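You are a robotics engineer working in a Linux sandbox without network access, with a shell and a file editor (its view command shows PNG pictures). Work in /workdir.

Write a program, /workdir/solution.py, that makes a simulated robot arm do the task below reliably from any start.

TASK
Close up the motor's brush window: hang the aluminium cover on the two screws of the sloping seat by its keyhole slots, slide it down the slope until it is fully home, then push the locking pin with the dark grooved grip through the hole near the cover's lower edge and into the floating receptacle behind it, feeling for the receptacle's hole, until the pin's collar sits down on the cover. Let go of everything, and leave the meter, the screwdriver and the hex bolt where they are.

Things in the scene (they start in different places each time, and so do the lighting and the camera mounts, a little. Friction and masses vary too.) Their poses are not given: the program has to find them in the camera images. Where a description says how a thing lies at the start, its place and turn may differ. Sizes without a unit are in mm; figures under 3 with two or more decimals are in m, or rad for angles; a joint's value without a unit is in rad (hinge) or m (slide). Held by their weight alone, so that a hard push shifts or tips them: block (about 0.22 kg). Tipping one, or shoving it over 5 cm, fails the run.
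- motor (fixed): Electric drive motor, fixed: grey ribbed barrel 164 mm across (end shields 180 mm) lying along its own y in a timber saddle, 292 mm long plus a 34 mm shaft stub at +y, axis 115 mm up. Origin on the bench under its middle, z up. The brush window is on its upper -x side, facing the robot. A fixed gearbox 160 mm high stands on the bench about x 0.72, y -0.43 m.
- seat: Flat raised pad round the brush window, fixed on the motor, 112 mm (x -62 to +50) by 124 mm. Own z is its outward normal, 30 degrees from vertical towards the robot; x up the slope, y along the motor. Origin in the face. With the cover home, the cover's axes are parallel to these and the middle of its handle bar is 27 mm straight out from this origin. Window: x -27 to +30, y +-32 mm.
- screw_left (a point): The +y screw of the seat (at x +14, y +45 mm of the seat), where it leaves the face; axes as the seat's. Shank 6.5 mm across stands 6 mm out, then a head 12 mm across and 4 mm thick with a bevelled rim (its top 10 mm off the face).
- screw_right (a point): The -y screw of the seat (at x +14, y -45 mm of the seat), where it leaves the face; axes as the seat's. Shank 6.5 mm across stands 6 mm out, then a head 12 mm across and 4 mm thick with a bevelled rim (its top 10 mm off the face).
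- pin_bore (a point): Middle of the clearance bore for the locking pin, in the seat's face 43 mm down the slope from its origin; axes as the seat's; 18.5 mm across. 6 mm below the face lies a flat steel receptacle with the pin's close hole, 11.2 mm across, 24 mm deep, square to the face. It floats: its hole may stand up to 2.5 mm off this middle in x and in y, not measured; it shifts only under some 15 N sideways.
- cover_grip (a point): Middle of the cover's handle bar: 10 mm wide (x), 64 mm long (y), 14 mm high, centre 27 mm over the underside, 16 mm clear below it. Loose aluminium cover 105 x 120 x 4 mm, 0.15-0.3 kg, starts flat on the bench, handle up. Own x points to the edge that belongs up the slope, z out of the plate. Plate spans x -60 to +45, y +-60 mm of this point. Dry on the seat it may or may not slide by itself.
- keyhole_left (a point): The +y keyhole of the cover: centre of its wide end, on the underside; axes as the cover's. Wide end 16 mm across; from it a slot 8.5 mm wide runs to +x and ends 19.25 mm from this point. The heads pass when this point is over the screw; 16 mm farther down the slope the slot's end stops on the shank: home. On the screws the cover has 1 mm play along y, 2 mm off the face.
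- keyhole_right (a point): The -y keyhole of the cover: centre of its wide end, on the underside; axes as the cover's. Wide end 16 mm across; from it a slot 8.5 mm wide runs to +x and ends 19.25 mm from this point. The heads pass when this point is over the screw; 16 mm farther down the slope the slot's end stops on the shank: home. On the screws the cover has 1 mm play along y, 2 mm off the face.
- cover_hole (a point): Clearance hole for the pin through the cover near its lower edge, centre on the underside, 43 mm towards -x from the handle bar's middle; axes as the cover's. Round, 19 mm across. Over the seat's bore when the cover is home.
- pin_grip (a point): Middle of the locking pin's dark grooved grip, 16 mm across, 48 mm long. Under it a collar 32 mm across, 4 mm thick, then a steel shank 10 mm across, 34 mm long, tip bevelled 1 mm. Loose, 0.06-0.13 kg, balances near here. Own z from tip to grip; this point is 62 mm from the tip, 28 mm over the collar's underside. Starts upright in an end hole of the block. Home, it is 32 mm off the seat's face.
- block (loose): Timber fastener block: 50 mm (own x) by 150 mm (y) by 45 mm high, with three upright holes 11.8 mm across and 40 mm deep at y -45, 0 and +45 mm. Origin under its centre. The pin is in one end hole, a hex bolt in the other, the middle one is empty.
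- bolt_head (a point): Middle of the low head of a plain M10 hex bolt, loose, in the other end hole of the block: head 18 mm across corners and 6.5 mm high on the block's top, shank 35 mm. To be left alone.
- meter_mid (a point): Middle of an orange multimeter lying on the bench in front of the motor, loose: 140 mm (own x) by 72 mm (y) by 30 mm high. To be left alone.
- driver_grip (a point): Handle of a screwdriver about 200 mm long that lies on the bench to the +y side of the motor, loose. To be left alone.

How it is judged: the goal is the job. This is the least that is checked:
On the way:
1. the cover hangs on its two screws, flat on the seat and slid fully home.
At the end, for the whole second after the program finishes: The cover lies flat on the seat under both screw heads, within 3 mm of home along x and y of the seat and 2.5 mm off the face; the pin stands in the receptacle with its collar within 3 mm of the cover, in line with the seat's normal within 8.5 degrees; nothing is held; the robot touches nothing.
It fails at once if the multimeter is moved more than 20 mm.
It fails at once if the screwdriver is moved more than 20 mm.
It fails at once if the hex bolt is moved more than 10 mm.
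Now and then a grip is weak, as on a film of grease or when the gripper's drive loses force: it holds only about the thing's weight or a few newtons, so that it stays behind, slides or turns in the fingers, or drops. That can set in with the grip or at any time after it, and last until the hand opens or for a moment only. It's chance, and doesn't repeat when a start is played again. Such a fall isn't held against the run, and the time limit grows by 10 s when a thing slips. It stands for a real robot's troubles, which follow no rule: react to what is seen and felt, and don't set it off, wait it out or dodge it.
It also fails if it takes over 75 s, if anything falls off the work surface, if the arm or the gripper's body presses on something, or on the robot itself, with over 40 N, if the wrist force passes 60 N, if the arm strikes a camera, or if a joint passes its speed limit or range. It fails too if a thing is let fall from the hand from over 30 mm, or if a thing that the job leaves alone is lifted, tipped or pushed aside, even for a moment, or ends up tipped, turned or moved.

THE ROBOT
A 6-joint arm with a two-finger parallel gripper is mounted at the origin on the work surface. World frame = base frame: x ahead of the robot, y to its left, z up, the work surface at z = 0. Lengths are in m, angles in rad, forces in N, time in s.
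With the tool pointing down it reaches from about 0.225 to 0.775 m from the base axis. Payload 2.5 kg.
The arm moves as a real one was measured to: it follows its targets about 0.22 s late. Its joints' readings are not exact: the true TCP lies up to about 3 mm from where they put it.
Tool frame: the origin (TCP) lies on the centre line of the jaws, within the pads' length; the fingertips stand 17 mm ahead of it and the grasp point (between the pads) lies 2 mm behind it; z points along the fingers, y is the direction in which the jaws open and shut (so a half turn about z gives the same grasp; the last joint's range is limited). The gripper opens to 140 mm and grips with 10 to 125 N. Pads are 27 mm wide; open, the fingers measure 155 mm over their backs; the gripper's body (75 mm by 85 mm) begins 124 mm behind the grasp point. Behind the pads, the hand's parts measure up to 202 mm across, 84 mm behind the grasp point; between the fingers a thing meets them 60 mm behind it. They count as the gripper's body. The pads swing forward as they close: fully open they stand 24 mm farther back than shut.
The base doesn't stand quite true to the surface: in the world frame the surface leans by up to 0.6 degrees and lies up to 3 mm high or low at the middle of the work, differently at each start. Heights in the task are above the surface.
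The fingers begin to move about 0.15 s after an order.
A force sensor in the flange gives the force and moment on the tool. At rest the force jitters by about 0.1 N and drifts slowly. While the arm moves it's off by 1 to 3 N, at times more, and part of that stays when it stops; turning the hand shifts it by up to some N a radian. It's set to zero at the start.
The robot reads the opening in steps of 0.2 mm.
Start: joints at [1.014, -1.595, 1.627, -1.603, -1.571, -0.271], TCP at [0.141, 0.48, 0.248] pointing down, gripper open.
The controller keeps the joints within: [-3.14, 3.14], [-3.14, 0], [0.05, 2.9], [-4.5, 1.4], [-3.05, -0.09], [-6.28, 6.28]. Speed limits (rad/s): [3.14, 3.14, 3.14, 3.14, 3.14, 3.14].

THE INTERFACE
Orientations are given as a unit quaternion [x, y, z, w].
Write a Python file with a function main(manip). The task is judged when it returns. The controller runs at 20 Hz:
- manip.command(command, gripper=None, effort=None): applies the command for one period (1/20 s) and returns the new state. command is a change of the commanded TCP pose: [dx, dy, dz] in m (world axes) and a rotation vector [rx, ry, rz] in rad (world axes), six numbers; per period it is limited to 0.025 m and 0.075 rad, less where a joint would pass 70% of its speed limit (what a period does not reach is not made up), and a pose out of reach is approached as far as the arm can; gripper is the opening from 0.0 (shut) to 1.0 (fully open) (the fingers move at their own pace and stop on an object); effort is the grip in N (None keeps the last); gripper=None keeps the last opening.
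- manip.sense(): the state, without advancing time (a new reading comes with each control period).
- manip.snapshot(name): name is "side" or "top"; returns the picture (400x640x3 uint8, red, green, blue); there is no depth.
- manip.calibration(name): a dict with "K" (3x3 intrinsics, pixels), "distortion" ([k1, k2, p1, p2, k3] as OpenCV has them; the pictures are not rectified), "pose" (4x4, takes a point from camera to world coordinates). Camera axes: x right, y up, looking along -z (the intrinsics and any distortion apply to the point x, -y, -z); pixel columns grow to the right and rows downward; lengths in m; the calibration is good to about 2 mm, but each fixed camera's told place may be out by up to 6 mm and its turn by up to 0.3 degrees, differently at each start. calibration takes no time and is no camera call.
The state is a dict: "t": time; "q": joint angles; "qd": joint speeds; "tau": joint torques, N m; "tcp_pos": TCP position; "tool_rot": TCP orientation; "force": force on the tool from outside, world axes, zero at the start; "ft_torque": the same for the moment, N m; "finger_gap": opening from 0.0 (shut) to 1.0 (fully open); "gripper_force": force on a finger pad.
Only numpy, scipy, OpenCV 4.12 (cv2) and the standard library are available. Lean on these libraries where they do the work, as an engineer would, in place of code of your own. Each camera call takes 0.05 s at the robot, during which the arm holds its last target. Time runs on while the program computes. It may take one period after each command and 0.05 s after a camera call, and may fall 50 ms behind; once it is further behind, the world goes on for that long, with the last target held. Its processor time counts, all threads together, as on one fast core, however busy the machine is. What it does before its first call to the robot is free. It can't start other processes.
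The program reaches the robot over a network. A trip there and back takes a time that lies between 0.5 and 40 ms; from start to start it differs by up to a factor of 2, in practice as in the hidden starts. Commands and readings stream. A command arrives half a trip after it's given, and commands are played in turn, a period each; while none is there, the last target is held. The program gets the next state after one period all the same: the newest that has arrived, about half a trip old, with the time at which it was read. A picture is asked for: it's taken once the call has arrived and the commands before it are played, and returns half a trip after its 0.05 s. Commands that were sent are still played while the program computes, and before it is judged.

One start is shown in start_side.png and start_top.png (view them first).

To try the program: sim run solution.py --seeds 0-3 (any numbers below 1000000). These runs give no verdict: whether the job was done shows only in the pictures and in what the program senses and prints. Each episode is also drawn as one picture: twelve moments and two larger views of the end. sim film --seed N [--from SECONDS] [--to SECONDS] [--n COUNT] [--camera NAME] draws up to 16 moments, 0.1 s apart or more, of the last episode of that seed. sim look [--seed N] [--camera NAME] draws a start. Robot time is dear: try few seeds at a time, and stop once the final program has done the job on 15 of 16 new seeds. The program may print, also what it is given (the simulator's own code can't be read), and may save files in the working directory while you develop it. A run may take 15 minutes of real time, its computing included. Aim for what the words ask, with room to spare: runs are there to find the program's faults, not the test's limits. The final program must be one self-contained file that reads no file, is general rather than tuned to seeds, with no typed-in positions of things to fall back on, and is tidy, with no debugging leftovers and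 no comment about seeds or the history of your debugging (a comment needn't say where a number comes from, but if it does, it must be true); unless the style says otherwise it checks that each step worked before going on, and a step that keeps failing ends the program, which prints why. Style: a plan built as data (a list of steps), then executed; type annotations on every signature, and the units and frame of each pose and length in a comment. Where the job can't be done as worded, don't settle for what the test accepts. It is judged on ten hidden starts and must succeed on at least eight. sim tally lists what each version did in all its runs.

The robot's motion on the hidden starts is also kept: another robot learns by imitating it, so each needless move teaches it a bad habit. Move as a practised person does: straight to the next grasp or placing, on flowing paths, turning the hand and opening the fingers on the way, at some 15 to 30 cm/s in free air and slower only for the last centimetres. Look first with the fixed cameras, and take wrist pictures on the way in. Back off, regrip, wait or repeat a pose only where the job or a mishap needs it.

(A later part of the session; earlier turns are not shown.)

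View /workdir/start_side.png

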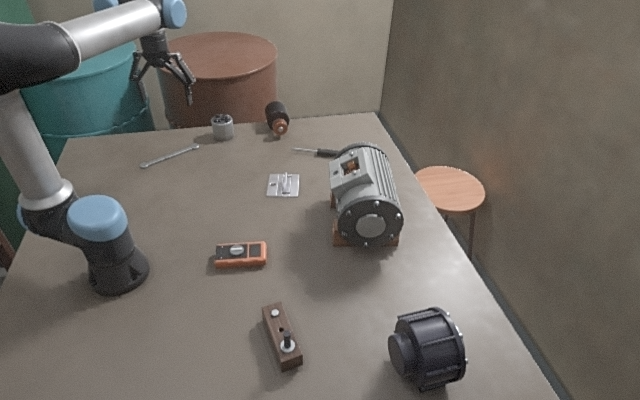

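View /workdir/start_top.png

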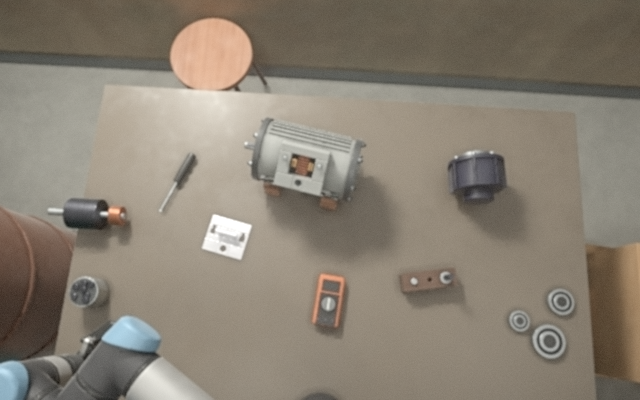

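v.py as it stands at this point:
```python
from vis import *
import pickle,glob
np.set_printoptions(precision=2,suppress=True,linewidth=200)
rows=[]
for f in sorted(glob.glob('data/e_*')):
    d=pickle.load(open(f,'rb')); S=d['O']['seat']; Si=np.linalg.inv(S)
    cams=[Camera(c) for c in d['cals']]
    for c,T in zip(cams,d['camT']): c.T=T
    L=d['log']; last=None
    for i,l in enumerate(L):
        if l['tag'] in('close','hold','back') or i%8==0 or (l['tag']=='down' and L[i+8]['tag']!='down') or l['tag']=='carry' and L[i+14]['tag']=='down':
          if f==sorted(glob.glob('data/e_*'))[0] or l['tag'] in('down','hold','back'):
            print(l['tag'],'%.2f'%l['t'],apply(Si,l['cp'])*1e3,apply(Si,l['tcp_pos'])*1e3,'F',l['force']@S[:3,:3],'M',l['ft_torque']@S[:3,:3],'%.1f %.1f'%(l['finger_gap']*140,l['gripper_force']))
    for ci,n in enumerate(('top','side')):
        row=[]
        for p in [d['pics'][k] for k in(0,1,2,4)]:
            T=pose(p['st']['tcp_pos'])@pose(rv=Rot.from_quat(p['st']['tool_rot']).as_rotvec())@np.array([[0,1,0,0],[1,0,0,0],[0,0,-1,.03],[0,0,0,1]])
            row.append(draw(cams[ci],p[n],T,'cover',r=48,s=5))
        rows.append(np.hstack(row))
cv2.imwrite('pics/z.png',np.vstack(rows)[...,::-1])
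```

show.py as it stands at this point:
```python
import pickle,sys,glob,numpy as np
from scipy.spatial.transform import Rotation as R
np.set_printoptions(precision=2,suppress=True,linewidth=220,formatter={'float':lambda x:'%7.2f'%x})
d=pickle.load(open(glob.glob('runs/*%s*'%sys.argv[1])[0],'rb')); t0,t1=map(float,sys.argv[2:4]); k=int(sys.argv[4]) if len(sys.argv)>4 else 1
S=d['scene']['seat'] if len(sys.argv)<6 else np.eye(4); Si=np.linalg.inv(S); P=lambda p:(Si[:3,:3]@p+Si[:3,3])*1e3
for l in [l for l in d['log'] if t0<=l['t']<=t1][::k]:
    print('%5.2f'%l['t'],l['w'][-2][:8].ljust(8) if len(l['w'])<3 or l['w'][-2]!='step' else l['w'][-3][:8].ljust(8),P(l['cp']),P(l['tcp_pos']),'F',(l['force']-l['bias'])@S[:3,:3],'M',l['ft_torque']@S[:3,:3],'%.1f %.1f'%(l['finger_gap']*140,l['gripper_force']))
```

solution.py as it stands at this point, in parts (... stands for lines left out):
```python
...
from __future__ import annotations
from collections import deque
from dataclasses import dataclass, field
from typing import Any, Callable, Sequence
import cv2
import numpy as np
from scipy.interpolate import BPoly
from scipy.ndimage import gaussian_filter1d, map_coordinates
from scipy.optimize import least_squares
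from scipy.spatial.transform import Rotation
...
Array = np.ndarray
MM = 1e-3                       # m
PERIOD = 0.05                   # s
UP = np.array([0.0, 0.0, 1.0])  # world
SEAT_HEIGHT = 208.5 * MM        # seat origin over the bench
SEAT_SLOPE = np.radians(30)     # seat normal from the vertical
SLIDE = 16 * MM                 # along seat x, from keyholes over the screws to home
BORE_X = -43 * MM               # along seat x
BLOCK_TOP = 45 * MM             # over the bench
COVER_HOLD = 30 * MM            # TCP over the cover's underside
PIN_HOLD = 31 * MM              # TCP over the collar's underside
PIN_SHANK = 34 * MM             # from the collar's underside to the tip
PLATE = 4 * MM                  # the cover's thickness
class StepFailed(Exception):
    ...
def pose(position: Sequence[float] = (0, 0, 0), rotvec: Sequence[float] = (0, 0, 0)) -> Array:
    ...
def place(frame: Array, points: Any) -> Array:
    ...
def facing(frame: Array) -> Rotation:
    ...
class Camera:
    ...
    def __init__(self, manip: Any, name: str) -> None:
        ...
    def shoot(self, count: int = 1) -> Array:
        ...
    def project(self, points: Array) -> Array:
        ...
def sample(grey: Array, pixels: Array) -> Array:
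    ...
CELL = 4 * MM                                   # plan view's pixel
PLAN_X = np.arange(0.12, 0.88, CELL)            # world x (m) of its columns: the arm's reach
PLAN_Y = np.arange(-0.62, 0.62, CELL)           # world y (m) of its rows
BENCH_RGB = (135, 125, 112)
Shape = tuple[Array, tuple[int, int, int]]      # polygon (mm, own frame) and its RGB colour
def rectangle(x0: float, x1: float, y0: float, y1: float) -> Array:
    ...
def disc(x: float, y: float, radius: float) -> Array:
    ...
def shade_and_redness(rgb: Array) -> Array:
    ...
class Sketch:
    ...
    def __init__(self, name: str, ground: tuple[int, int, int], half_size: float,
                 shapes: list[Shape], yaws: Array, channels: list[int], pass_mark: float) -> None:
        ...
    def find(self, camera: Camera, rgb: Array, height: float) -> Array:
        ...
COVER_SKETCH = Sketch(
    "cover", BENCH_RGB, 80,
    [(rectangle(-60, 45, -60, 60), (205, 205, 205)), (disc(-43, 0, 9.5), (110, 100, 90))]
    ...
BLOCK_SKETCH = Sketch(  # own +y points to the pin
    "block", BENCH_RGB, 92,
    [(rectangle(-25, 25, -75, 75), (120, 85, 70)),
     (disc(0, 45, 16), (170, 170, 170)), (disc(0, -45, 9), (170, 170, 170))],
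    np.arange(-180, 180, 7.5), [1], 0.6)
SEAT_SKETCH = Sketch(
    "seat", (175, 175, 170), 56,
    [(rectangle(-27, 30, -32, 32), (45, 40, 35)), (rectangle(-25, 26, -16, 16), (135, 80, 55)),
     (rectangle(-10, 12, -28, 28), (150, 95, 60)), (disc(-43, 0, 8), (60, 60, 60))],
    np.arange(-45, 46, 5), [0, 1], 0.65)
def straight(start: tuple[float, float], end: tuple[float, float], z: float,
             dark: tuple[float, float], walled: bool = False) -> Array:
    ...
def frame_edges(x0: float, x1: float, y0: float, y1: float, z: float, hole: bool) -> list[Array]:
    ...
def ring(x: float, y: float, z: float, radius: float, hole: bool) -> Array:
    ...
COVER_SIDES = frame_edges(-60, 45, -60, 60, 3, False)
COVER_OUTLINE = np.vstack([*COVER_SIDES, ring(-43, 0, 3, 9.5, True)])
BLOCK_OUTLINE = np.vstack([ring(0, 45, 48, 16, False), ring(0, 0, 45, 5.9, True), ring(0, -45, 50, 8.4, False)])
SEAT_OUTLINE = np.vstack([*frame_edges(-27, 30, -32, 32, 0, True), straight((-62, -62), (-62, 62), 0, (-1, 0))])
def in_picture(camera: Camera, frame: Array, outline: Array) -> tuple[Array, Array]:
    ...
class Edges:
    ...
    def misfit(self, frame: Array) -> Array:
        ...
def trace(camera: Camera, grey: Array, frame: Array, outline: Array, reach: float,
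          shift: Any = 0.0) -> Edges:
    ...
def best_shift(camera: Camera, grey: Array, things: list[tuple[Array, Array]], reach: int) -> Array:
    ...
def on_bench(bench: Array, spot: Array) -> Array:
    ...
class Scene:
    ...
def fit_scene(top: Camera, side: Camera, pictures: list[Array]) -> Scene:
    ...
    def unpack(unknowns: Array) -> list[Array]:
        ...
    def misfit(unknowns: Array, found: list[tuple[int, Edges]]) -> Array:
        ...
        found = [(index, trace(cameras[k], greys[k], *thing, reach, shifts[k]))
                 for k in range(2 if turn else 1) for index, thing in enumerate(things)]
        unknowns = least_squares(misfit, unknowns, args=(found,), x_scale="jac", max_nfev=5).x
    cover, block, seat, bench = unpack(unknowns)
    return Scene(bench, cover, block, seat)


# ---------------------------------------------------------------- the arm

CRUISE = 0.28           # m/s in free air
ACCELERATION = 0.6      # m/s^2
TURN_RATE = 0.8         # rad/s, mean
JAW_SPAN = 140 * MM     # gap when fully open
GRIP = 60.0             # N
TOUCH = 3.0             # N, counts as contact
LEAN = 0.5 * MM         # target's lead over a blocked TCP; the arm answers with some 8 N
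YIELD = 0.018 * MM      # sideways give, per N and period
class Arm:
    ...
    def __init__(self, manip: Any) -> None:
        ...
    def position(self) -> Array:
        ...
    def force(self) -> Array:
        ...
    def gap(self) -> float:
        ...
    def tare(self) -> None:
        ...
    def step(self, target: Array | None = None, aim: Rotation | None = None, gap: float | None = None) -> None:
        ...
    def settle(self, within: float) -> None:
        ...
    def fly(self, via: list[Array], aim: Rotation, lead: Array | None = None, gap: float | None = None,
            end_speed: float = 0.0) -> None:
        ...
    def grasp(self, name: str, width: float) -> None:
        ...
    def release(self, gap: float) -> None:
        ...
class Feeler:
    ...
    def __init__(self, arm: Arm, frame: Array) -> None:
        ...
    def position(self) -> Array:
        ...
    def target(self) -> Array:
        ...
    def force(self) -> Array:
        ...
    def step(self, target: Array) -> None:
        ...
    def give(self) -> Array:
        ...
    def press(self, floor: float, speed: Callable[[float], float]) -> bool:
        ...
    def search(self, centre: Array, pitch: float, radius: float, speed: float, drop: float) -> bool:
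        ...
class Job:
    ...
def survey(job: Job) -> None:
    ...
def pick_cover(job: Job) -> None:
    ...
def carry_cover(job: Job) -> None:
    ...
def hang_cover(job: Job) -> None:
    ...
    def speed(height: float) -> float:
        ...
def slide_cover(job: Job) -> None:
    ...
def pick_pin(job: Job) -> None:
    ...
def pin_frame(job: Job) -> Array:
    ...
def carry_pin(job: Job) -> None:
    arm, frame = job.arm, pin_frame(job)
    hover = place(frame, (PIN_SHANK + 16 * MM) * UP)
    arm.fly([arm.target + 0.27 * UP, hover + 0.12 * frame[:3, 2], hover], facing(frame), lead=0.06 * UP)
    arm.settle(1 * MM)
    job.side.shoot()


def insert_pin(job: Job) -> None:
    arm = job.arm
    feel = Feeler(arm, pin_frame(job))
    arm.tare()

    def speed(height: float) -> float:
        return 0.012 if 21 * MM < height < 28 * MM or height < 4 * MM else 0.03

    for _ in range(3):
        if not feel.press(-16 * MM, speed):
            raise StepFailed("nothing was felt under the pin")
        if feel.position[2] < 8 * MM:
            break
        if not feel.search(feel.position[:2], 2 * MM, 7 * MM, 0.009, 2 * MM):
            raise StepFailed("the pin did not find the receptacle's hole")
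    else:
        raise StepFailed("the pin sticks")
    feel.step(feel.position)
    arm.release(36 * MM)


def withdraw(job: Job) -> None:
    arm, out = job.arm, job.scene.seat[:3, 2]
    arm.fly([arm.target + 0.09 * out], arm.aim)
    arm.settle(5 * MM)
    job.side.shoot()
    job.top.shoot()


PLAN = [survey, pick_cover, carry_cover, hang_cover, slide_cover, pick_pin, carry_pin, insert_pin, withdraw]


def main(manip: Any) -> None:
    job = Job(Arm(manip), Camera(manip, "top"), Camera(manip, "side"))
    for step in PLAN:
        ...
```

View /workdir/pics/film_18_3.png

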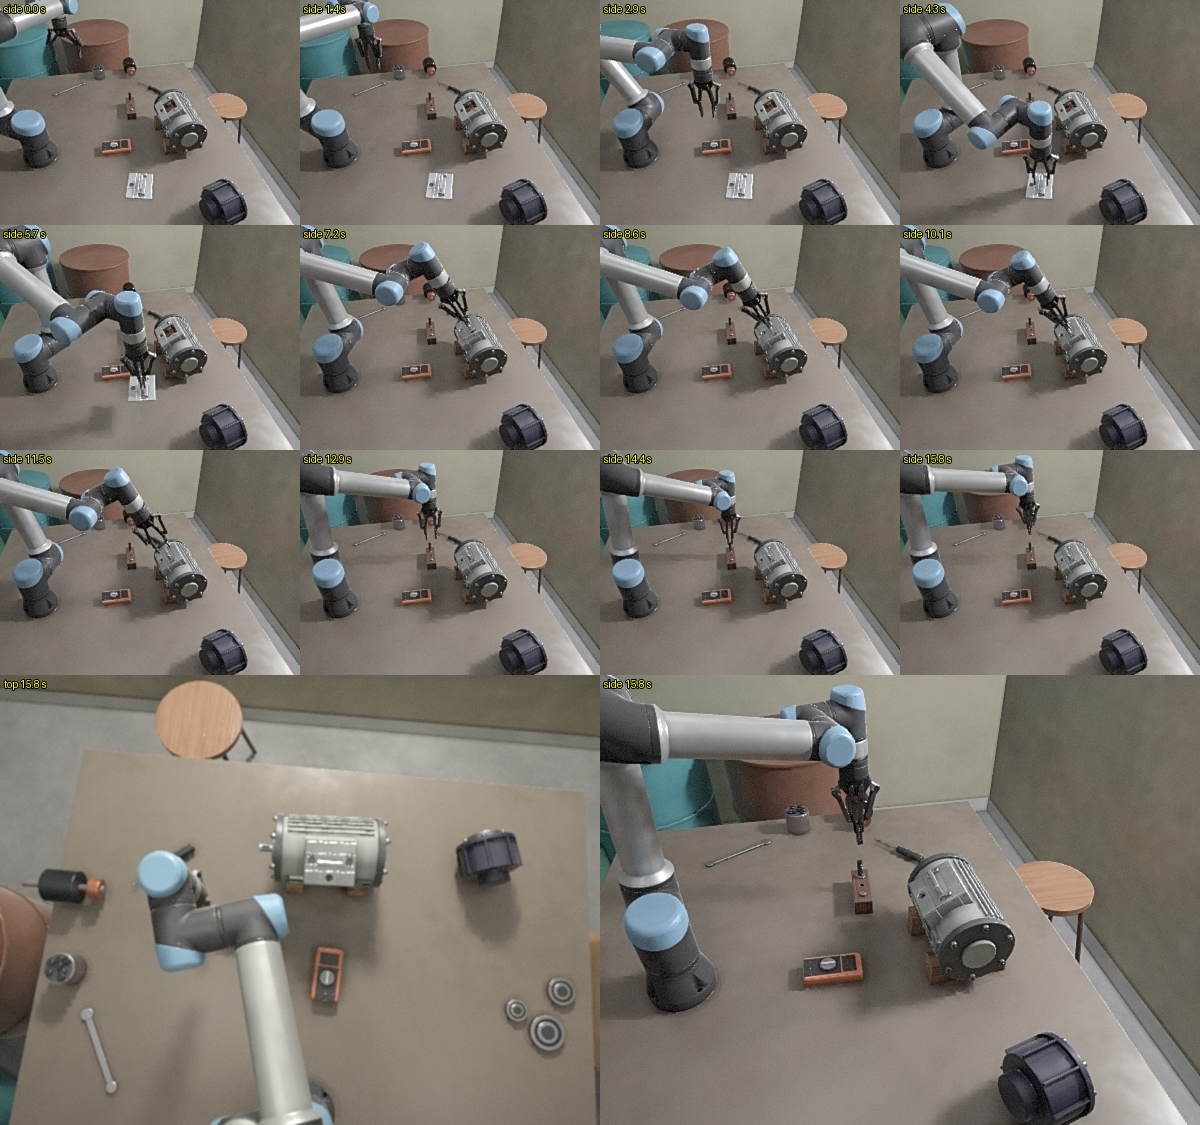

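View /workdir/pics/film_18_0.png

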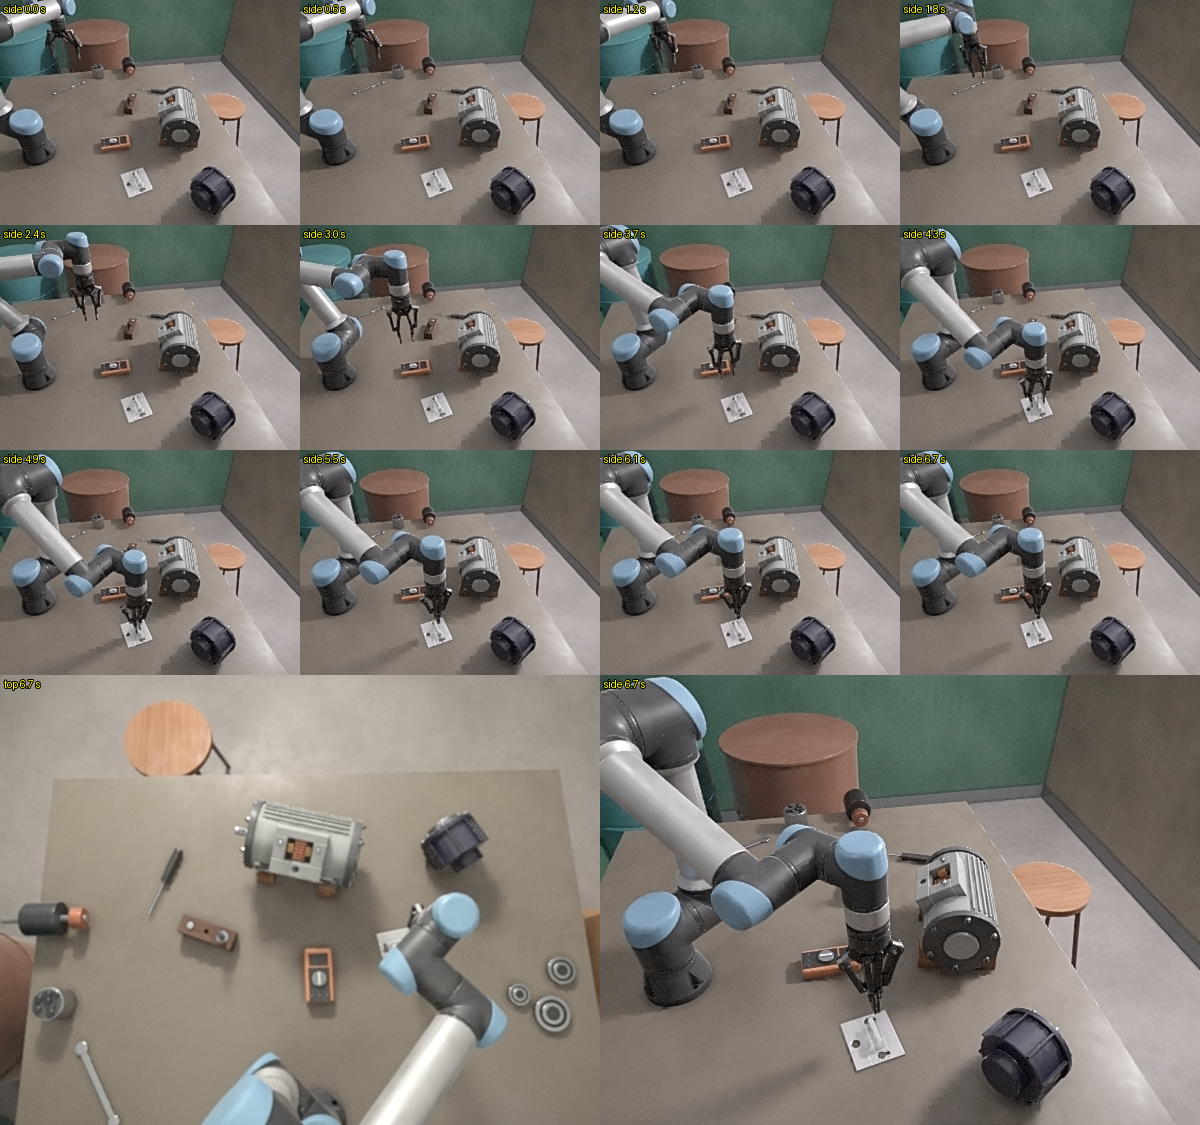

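```bash
cd /workdir; cat > lib.py <<'E'
import pickle,glob,cv2,numpy as np
import solution as s
from solution import *
np.set_printoptions(precision=1,suppress=True,linewidth=200)
class M:
    def __init__(z,d): z.d=d
    def calibration(z,n): return z.d['cals'][n]
def load(f):
    d=pickle.load(open(f,'rb')); d['cam']={n:Camera(M(d),n) for n in('top','side')}
    for n in d['cam']: d['cam'][n].frame=d['frames'][n]
    return d
def pics(d,step,cam): return [p for p in d['pics'] if step in p['w'] and p['cam']==cam]
def tool(st): return pose(st['tcp_pos'],Rotation.from_quat(st['tool_rot']).as_rotvec())@np.array([[0,1,0,0],[1,0,0,0],[0,0,-1,0],[0,0,0,1]])
def draw(cam,img,T,outline,r=40,k=6,extra=None):
    c=cam.project(T[:3,3]).astype(int)
    im=cv2.warpAffine(img.astype(np.uint8),np.array([[k,0,-k*(c[0]-r)],[0,k,-k*(c[1]-r)]],float),(2*r*k,)*2,flags=cv2.INTER_CUBIC)
    if outline is not None:
      for p in cam.project(place(T,outline[:,:3])): cv2.circle(im,tuple(np.round((p-c+r)*k).astype(int)),1,(0,255,0),-1)
    if extra is not None:
      for p in extra: cv2.circle(im,tuple(np.round((p-c+r)*k).astype(int)),1,(255,0,0),-1)
    return im
def grid(ims,n):
    ims=ims+[ims[0]*0]*(-len(ims)%n)
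    cv2.imwrite('pics/z.png',np.vstack([np.hstack(ims[i:i+n]) for i in range(0,len(ims),n)])[...,::-1])
E
cat > v.py <<'E'
from lib import *
ims=[]
for f in sorted(glob.glob('runs/*')):
    d=load(f)
    if 'seat_shift' not in d['extra']: continue
    for n in('top','side'):
        p=pics(d,'carry_cover',n)[0]; T=tool(p['st'])@pose(-COVER_HOLD*UP-d['extra']['seat_shift'])
        ims.append(draw(d['cam'][n],p['im'],T,COVER_OUTLINE[::3]))
    p=pics(d,'pick_pin','side')[0];ims.append(draw(d['cam']['side'],p['im'],d['scene']['block'],BLOCK_OUTLINE))
    p=pics(d,'carry_pin','side')
    ims.append(draw(d['cam']['side'],p[0]['im'],tool(p[0]['st'])@pose((0,0,-.031)),ring(0,0,4,16,False)) if p else ims[-1]*0)
    p=pics(d,'withdraw','side')
    ims.append(draw(d['cam']['side'],p[0]['im'],d['scene']['seat'],ring(-43,0,8,16,False)) if p else ims[-1]*0)
grid(ims,5)
E
python3 v.py
```

View /workdir/pics/z.png

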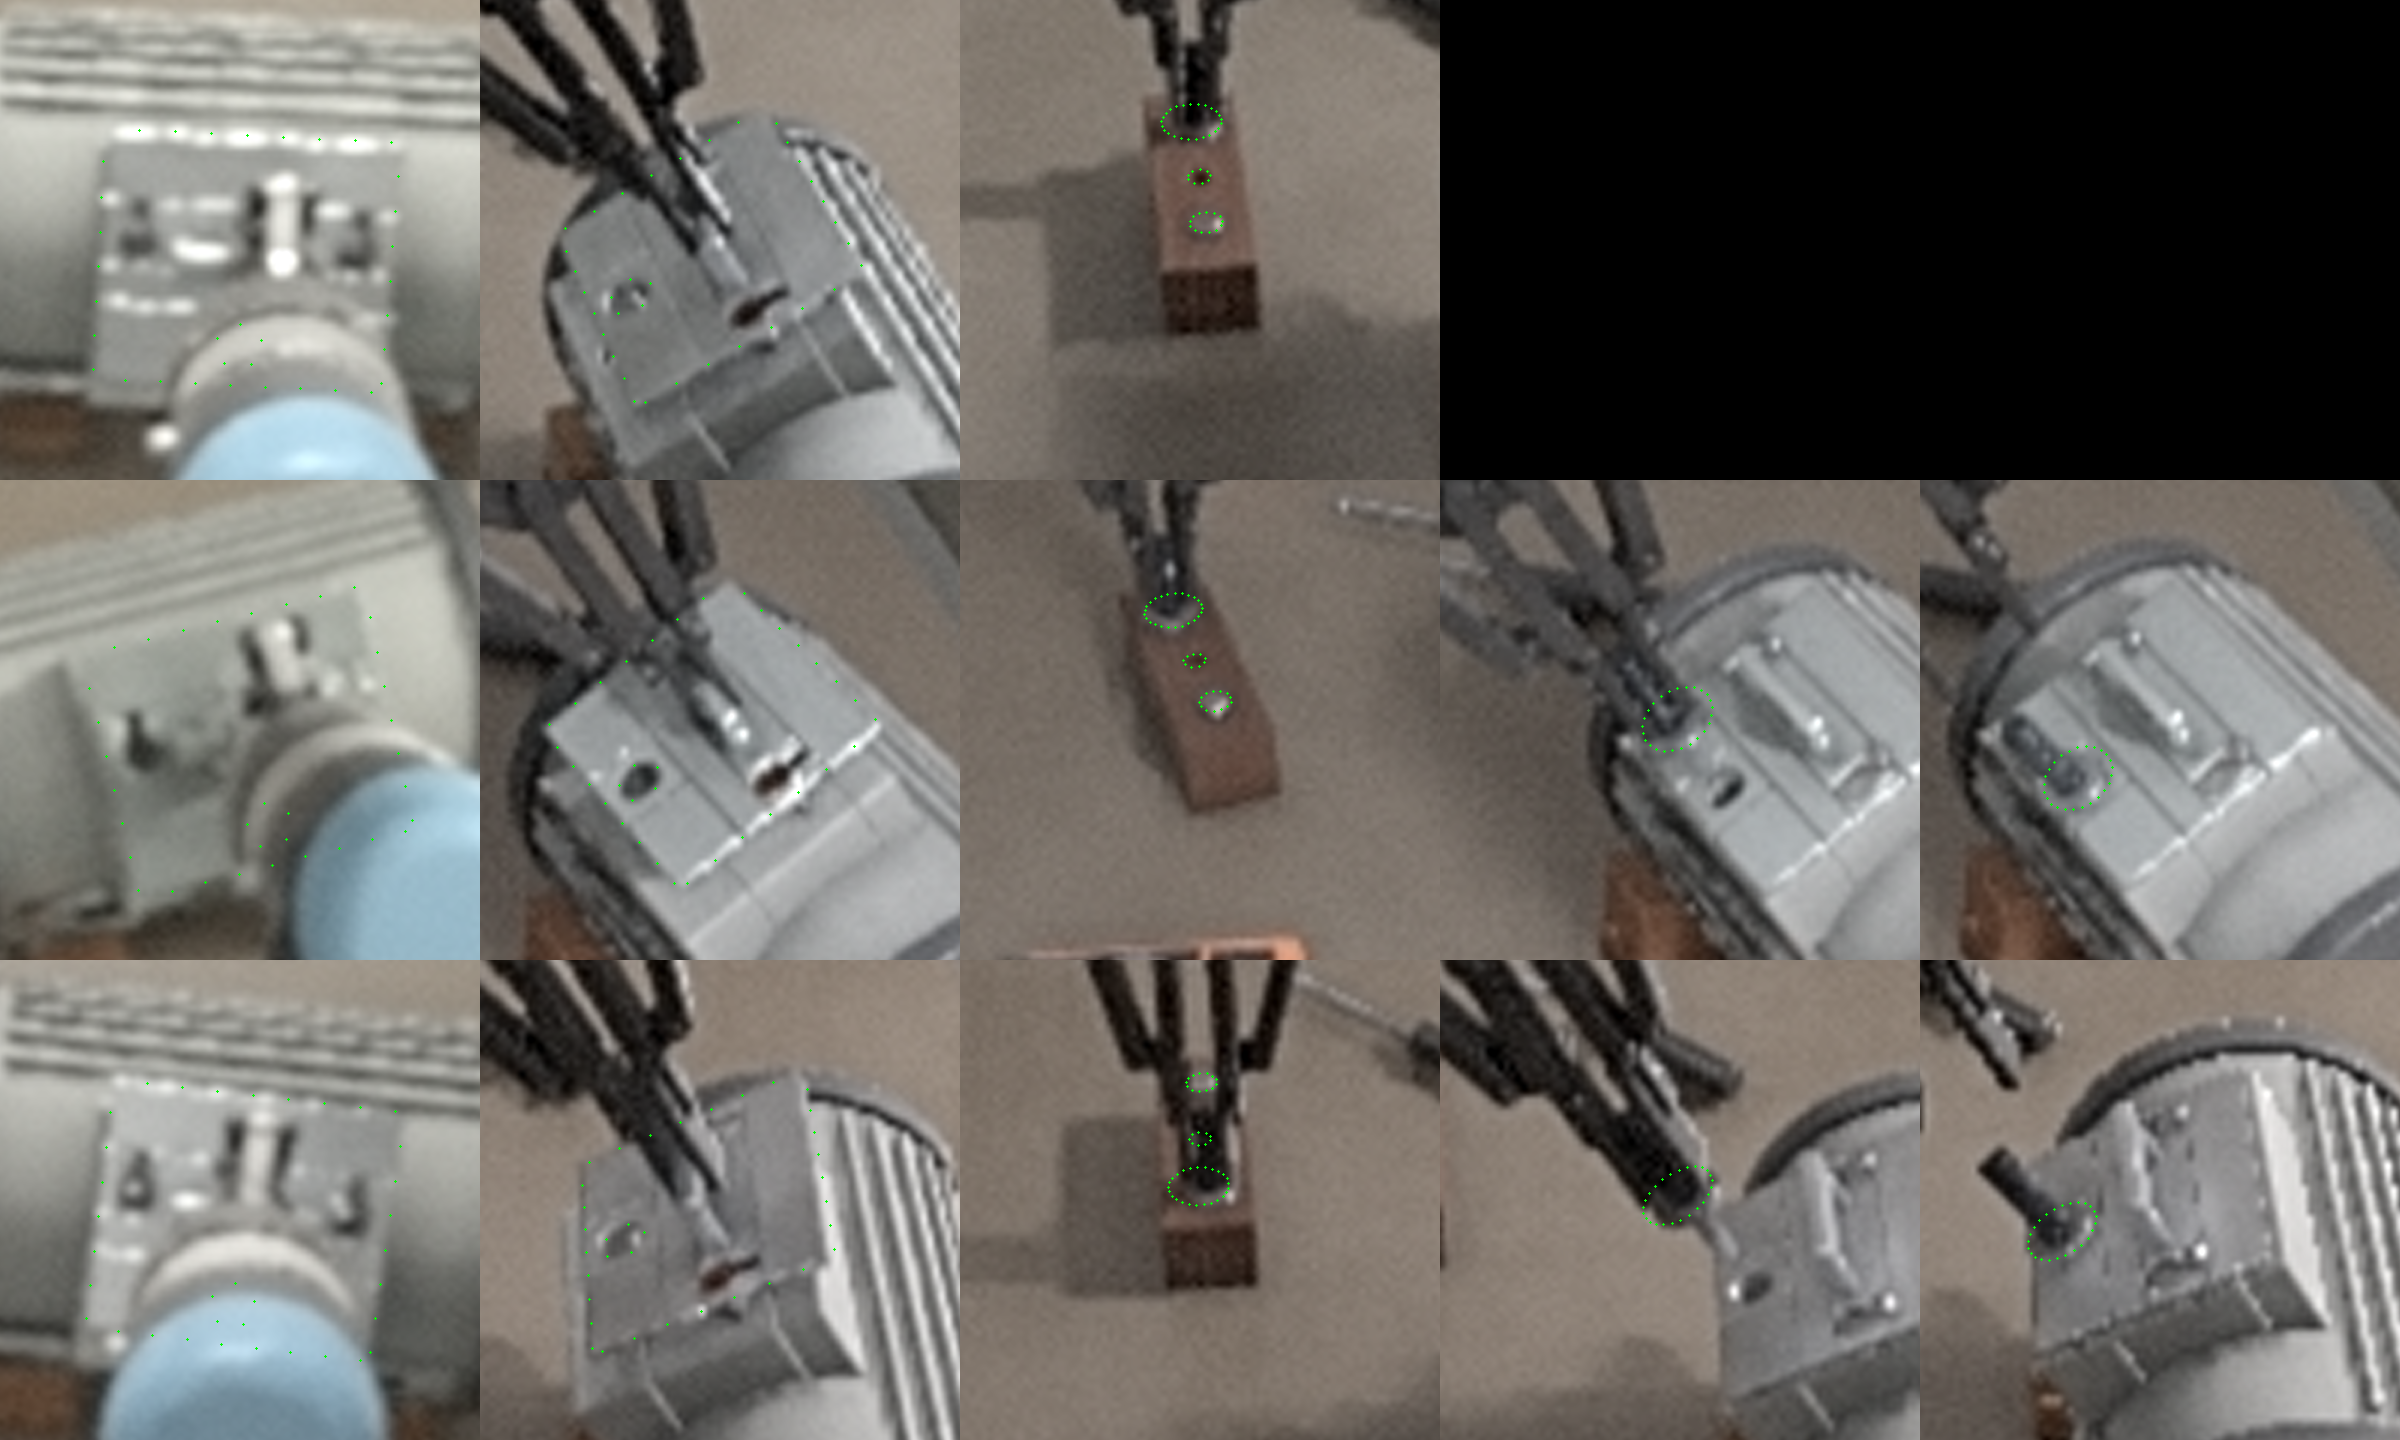

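```bash
cd /workdir; python3 - <<'E'
s=open('solution.py').read()
s=s.replace('''# ---------------------------------------------------------------- the arm
''','''# ---------------------------------------------------------------- close looks at holes

FINE = 0.5 * MM     # pixel of a close look


def flat_view(camera: Camera, grey: Array, frame: Array, half: tuple[float, float]) -> Array:
    """The picture as it lies in a frame's xy plane, to `half` (m, along x and y) from its origin."""
    x, y = np.meshgrid(*(np.arange(-round(h / FINE), round(h / FINE) + 1) * FINE for h in half))
    return np.float32(sample(grey, camera.project(place(frame, np.dstack([x, y, 0 * x])))))


def dark_spot(camera: Camera, grey: Array, frame: Array, polygons: list[Array],
              half: tuple[float, float], reach: float) -> tuple[Array, float]:
    """Where dark polygons (mm, in `frame`) are seen: their shift (m, frame's xy) and the match's score.

    The patch compared spans `half` (m) about the frame's origin and moves by up to `reach` (m)."""
    middle = np.round(np.array(half) / FINE)
    template = np.ones(np.int32(2 * middle[::-1] + 1), np.float32)
    for polygon in polygons:
        cv2.fillPoly(template, [np.int32(np.round((polygon * MM / FINE + middle) * 16))], 0, shift=4)
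    template = cv2.GaussianBlur(template, (0, 0), 1.8 * MM / FINE)
    view = flat_view(camera, grey, frame, (half[0] + reach, half[1] + reach))
    view = np.minimum(view, np.percentile(view, 70))    # glints would outweigh the hole
    _, score, _, best = cv2.minMaxLoc(cv2.matchTemplate(view, template, cv2.TM_CCOEFF_NORMED))
    return np.array(best) * FINE - reach, score


def held_cover_error(top: Camera, side: Camera, cover: Array, doubt: Array) -> Array:
    """How far (m, cover frame) the keyholes show the held cover to be from the pose `cover`.

    `doubt` (m, cover frame) is the spread expected of that error."""
    keyhole = [disc(-5.5, 0, 7.5), rectangle(-5.5, 13.5, -3.8, 3.8)]
    rows, values = [np.diag(1 / doubt)], [np.zeros(3)]
    for camera, sides, noise in ((side, (-1,), (0.7, 1.0)), (top, (-1, 1), (2.5, 1.2))):
        grey = camera.shoot().mean(2)
        for sign in sides:
            frame = cover @ pose((3.5 * MM, sign * 45 * MM, PLATE / 2))
            shift, score = dark_spot(camera, grey, frame, keyhole, (18 * MM, 12 * MM), 3 * doubt.max())
            print(camera.name, sign, shift * 1e3, round(score, 2))
            if score > 0.7:
                sight = place(np.linalg.inv(frame), camera.frame[:3, 3])
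                weights = 1 / (np.array(noise) * MM)
                rows.append(np.c_[np.eye(2), -sight[:2] / sight[2]] * weights[:, None])
                values.append(shift * weights)
    design, seen = np.vstack(rows), np.concatenate(values)
    return least_squares(lambda error: design @ error * MM - seen, np.zeros(3), loss="soft_l1").x * MM


def receptacle_guess(top: Camera, picture: Array, seat: Array) -> Array:
    """Where the receptacle's hole seems to be (m, seat x and y from the middle of the bore)."""
    frame = seat @ pose((BORE_X, 0, -6 * MM))
    shift, score = dark_spot(top, picture.mean(2), frame, [disc(0, 0, 5.6)], (9 * MM, 9 * MM), 4 * MM)
    return shift


# ---------------------------------------------------------------- the arm
''')
open('solution.py','w').write(s)
E
cat > v.py <<'E'
from lib import *
ims=[]
for f in sorted(glob.glob('runs/*')):
    d=load(f)
    if 'seat_shift' not in d['extra']: continue
    for n in('top','side'):
        p=pics(d,'carry_cover',n)[0]; T=tool(p['st'])@pose(-COVER_HOLD*UP)
        d['cam'][n].shoot=lambda p=p:np.float32(p['im'])
    print(f,'truth',-d['extra']['seat_shift']*1e3,'est',held_cover_error(d['cam']['top'],d['cam']['side'],T,np.array([3,2,3])*MM)*1e3)
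    im=np.mean([p['im'] for p in pics(d,'survey','top')],0); S=d['scene']['seat']
    L=[l for l in d['log'] if 'insert_pin' in l['w']]
    print('  hole',receptacle_guess(d['cam']['top'],im,S)*1e3, (place(np.linalg.inv(S),L[-22]['tcp_pos'])-d['extra']['seat_shift']*(1,0,1)-(BORE_X,0,0))*1e3 if L else '')
    v=flat_view(d['cam']['top'],im.mean(2),S@pose((BORE_X,0,-.006)),(.016,.016)); ims.append(np.dstack([cv2.resize(v,(400,400))]*3).astype(np.uint8))
    print('  weak',[(round(l['t'],2),l['w'][0],round(l['gripper_force'])) for a,l in zip(d['log'],d['log'][1:]) if l['g'] in(None,0) and abs(a['gripper_force']-l['gripper_force'])>12])
grid(ims,3)
E
python3 v.py
```

View /workdir/pics/z.png

```text
side -1 [-1. -4.] 0.93
top -1 [ 1. -1.] 0.89
top 1 [ 1.5 -1. ] 0.9
runs/223122_06080743.pkl truth [ 1.  -0.1 -3.7] est [-0.9 -1.1 -2.6]
  hole [ 0.  -0.5] 
  weak [(4.69, 'pick_cover', 62), (13.69, 'pick_pin', 22), (13.74, 'pick_pin', 59), (13.96, 'carry_pin', 32), (14.01, 'carry_pin', 7)]
side -1 [-4.5  0. ] 0.9
top -1 [-7. -3.] 0.31
top 1 [-4.5 -2. ] 0.77
runs/223127_06740715.pkl truth [-3.4 -1.4  2.8] est [-4.5 -1.2  1.2]
  hole [1.5 0. ] [-0.2  0.2 47.6]
  weak [(5.0, 'pick_cover', 62), (15.9, 'pick_pin', 23), (15.95, 'pick_pin', 59)]
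side -1 [ 3.  -6.5] 0.93
top -1 [ 3.5 -3.5] 0.87
top 1 [ 5.  -3.5] 0.89
runs/223167_06340727.pkl truth [ 4.6 -3.  -4.4] est [ 2.2 -3.4 -2.4]
  hole [ 1.5 -1. ] [ 1.7 -0.9 27.8]
  weak [(4.82, 'pick_cover', 62), (16.52, 'pick_pin', 22), (16.57, 'pick_pin', 59), (17.48, 'carry_pin', 28)]
```

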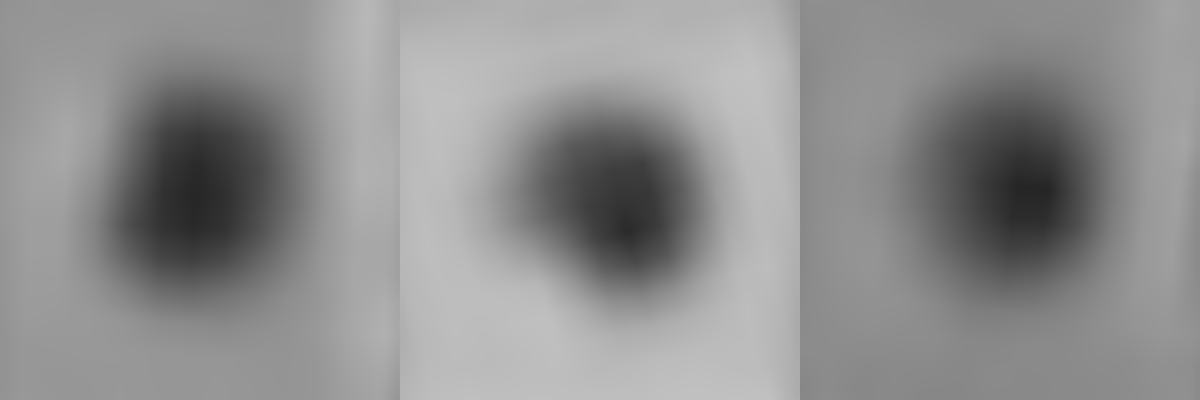

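```bash
cd /workdir; cat > v2.py <<'E'
from lib import *
import sys
def shift(d,step,T,out,reach=3):
    p=pics(d,step,'side')
    if not p: return np.nan
    cam=d['cam']['side']; g=p[0]['im'].mean(2); x=np.zeros(2)
    for r in(reach,2,1.5):
        e=trace(cam,g,T@pose((*x*MM,0)),out,r); x=least_squares(lambda x:e.misfit(T@pose((*x*MM,0))),x).x
    return x
for f in sorted(glob.glob('runs/*'))[int(sys.argv[1]) if len(sys.argv)>1 else 0:]:
    d=load(f); sc=d['scene']; sh=d['extra'].get('seat_shift',np.zeros(3))
    p=pics(d,'carry_cover','side')
    print(f,'cover',sc['cover'][:2,:2]@shift(d,'pick_cover',sc['cover'],COVER_OUTLINE),'pin',sc['block'][:2,:2]@(np.ones(2)*shift(d,'pick_pin',sc['block'],BLOCK_OUTLINE[:25])),'seat(world)',sc['seat'][:3,:3]@sh*1e3, [(round(q['st0']['t'],3),round(q['st']['t'],3)) for q in p])
E
python3 v2.py; python3 show.py 223127 19.8 21.8 2; python3 show.py 223167 16.4 17 1 w
```

```text
runs/223095_06360753.pkl cover [-1.3 -0.5] pin [nan nan] seat(world) [0. 0. 0.] []
runs/223122_06080743.pkl cover [ 0.6 -0.2] pin [ -1.7 -12.3] seat(world) [-2.8 -0.   2.7] [(7.408, 7.475)]
runs/223127_06740715.pkl cover [-3.7  0.2] pin [-2.6 -3.2] seat(world) [ 4.   2.3 -0.7] [(7.817, 7.883)]
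runs/223167_06340727.pkl cover [ 4.1 -1.6] pin [ 7.  -1.4] seat(world) [-5.3  4.2  1.5] [(7.383, 7.45)]
19.83 press    [ -39.58    0.00   58.52] [ -39.71    0.01   63.60] F [  -0.15   -0.23   -0.16] M [   0.04    1.11    0.01] 13.3 58.4
19.93 press    [ -39.58    0.00   57.32] [ -39.74    0.02   61.11] F [  -0.16   -0.09    0.18] M [   0.04    1.12    0.01] 13.3 58.4
20.03 press    [ -39.58    0.00   56.12] [ -39.73    0.02   59.28] F [  -0.27    0.02    0.34] M [   0.04    1.10    0.00] 13.3 58.4
20.13 press    [ -39.58    0.00   54.92] [ -39.73    0.02   57.80] F [  -0.27    0.32    0.26] M [   0.05    1.11   -0.00] 13.3 58.4
20.23 press    [ -39.58    0.00   53.72] [ -39.72    0.07   56.51] F [  -1.04    1.30    0.16] M [   0.35    1.40   -0.00] 13.3 58.5
20.33 press    [ -39.59    0.02   51.62] [ -39.80    0.14   55.18] F [  -1.02    1.04   -0.11] M [   0.35    1.34    0.01] 13.3 58.5
20.43 press    [ -39.59    0.03   48.62] [ -39.79    0.16   53.78] F [  -0.88    1.25   -0.26] M [   0.40    1.38    0.00] 13.3 58.5
20.53 press    [ -39.60    0.04   45.62] [ -39.80    0.18   51.69] F [  -0.34    0.94    0.69] M [   0.42    1.38   -0.01] 13.3 58.5
20.63 press    [ -39.60    0.04   42.62] [ -39.81    0.19   49.12] F [  -0.75    0.35    0.73] M [   0.42    1.35   -0.01] 13.3 58.5
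20.73 press    [ -39.60    0.04   39.62] [ -39.82    0.20   46.29] F [  -0.69    0.93    1.12] M [   0.42    1.34    0.00] 13.3 58.5
20.83 press    [ -39.61    0.05   36.62] [ -39.82    0.21   43.37] F [  -0.94    0.59    0.67] M [   0.41    1.35    0.00] 13.3 58.5
20.93 press    [ -39.62    0.05   34.52] [ -39.83    0.21   40.40] F [  -0.73    0.94    0.35] M [   0.42    1.36    0.00] 13.3 58.5
21.03 press    [ -39.62    0.06   33.32] [ -39.85    0.21   37.59] F [  -0.76    1.12    0.24] M [   0.39    1.32   -0.00] 13.3 58.5
21.13 press    [ -39.63    0.07   32.12] [ -39.86    0.22   35.47] F [  -0.78    0.93    0.25] M [   0.39    1.31   -0.00] 13.3 58.5
21.23 press    [ -39.63    0.07   30.92] [ -39.87    0.23   33.84] F [  -0.63    1.04    0.16] M [   0.39    1.31   -0.01] 13.3 58.5
21.33 press    [ -39.70    0.12   32.78] [ -39.50    0.08   33.14] F [ -10.31    5.71   30.33] M [   1.82    4.85   -0.03] 13.3 61.4
21.43 press    [ -40.11    0.32   32.56] [ -39.35    0.06   33.12] F [ -12.55    6.07   33.14] M [   1.96    5.55   -0.04] 13.3 61.7
21.53 press    [ -40.49    0.49   32.68] [ -39.47    0.07   33.22] F [  -7.52    3.69   23.03] M [   1.21    3.86   -0.03] 13.3 60.7
21.63 release  [ -39.47    0.07   33.22] [ -39.61    0.14   33.27] F [  -3.30    1.79   15.93] M [   0.67    2.56   -0.01] 13.3 60.0
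21.73 release  [ -39.47    0.07   33.22] [ -39.63    0.16   33.33] F [  -2.87    1.61   11.34] M [   0.62    2.33   -0.01] 13.3 59.5
16.42 grasp    [ 475.28  237.12   77.17] [ 475.30  237.06   78.14] F [   1.37   -0.18    1.79] M [   0.00    0.01   -0.00] 39.1 0.0
16.47 grasp    [ 475.28  237.12   77.17] [ 475.28  237.08   77.79] F [   1.39   -0.40    1.67] M [  -0.00    0.01    0.01] 26.8 0.1
16.52 grasp    [ 475.28  237.12   77.17] [ 475.21  237.13   77.55] F [   2.34   -1.33    8.52] M [  -0.22   -0.37    0.00] 14.7 22.3
16.57 grasp    [ 475.28  237.12   77.17] [ 475.49  237.14   77.71] F [   0.54   -0.73    7.35] M [  -0.16    0.38    0.01] 13.3 58.8
16.62 grasp    [ 475.28  237.12   77.17] [ 475.51  237.14   77.69] F [  -0.20   -0.67    7.94] M [  -0.17    0.46    0.00] 13.3 58.9
16.73 fly      [ 475.28  237.12   78.67] [ 475.56  237.16   77.68] F [   0.18   -0.95    8.87] M [  -0.18    0.51    0.00] 13.3 59.0
16.78 fly      [ 475.28  237.12   81.67] [ 475.55  237.16   77.70] F [   0.45   -0.95    7.17] M [  -0.13    0.32   -0.00] 13.3 58.9
16.83 fly      [ 475.28  237.12   86.17] [ 475.42  237.15   77.82] F [   1.56   -0.27    0.63] M [  -0.00   -0.01    0.01] 13.3 58.3
16.88 fly      [ 475.28  237.12   92.17] [ 475.16  237.09   78.41] F [   0.98   -0.64    0.41] M [  -0.00    0.01   -0.01] 13.3 58.3
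16.93 fly      [ 475.28  237.12   99.67] [ 475.08  237.08   80.04] F [   0.80   -0.73    0.43] M [  -0.00   -0.01   -0.01] 13.3 58.3
16.98 fly      [ 475.28  237.12  108.67] [ 475.07  237.08   82.82] F [   1.40   -0.29   -1.32] M [   0.01    0.02    0.01] 13.3 58.3
```

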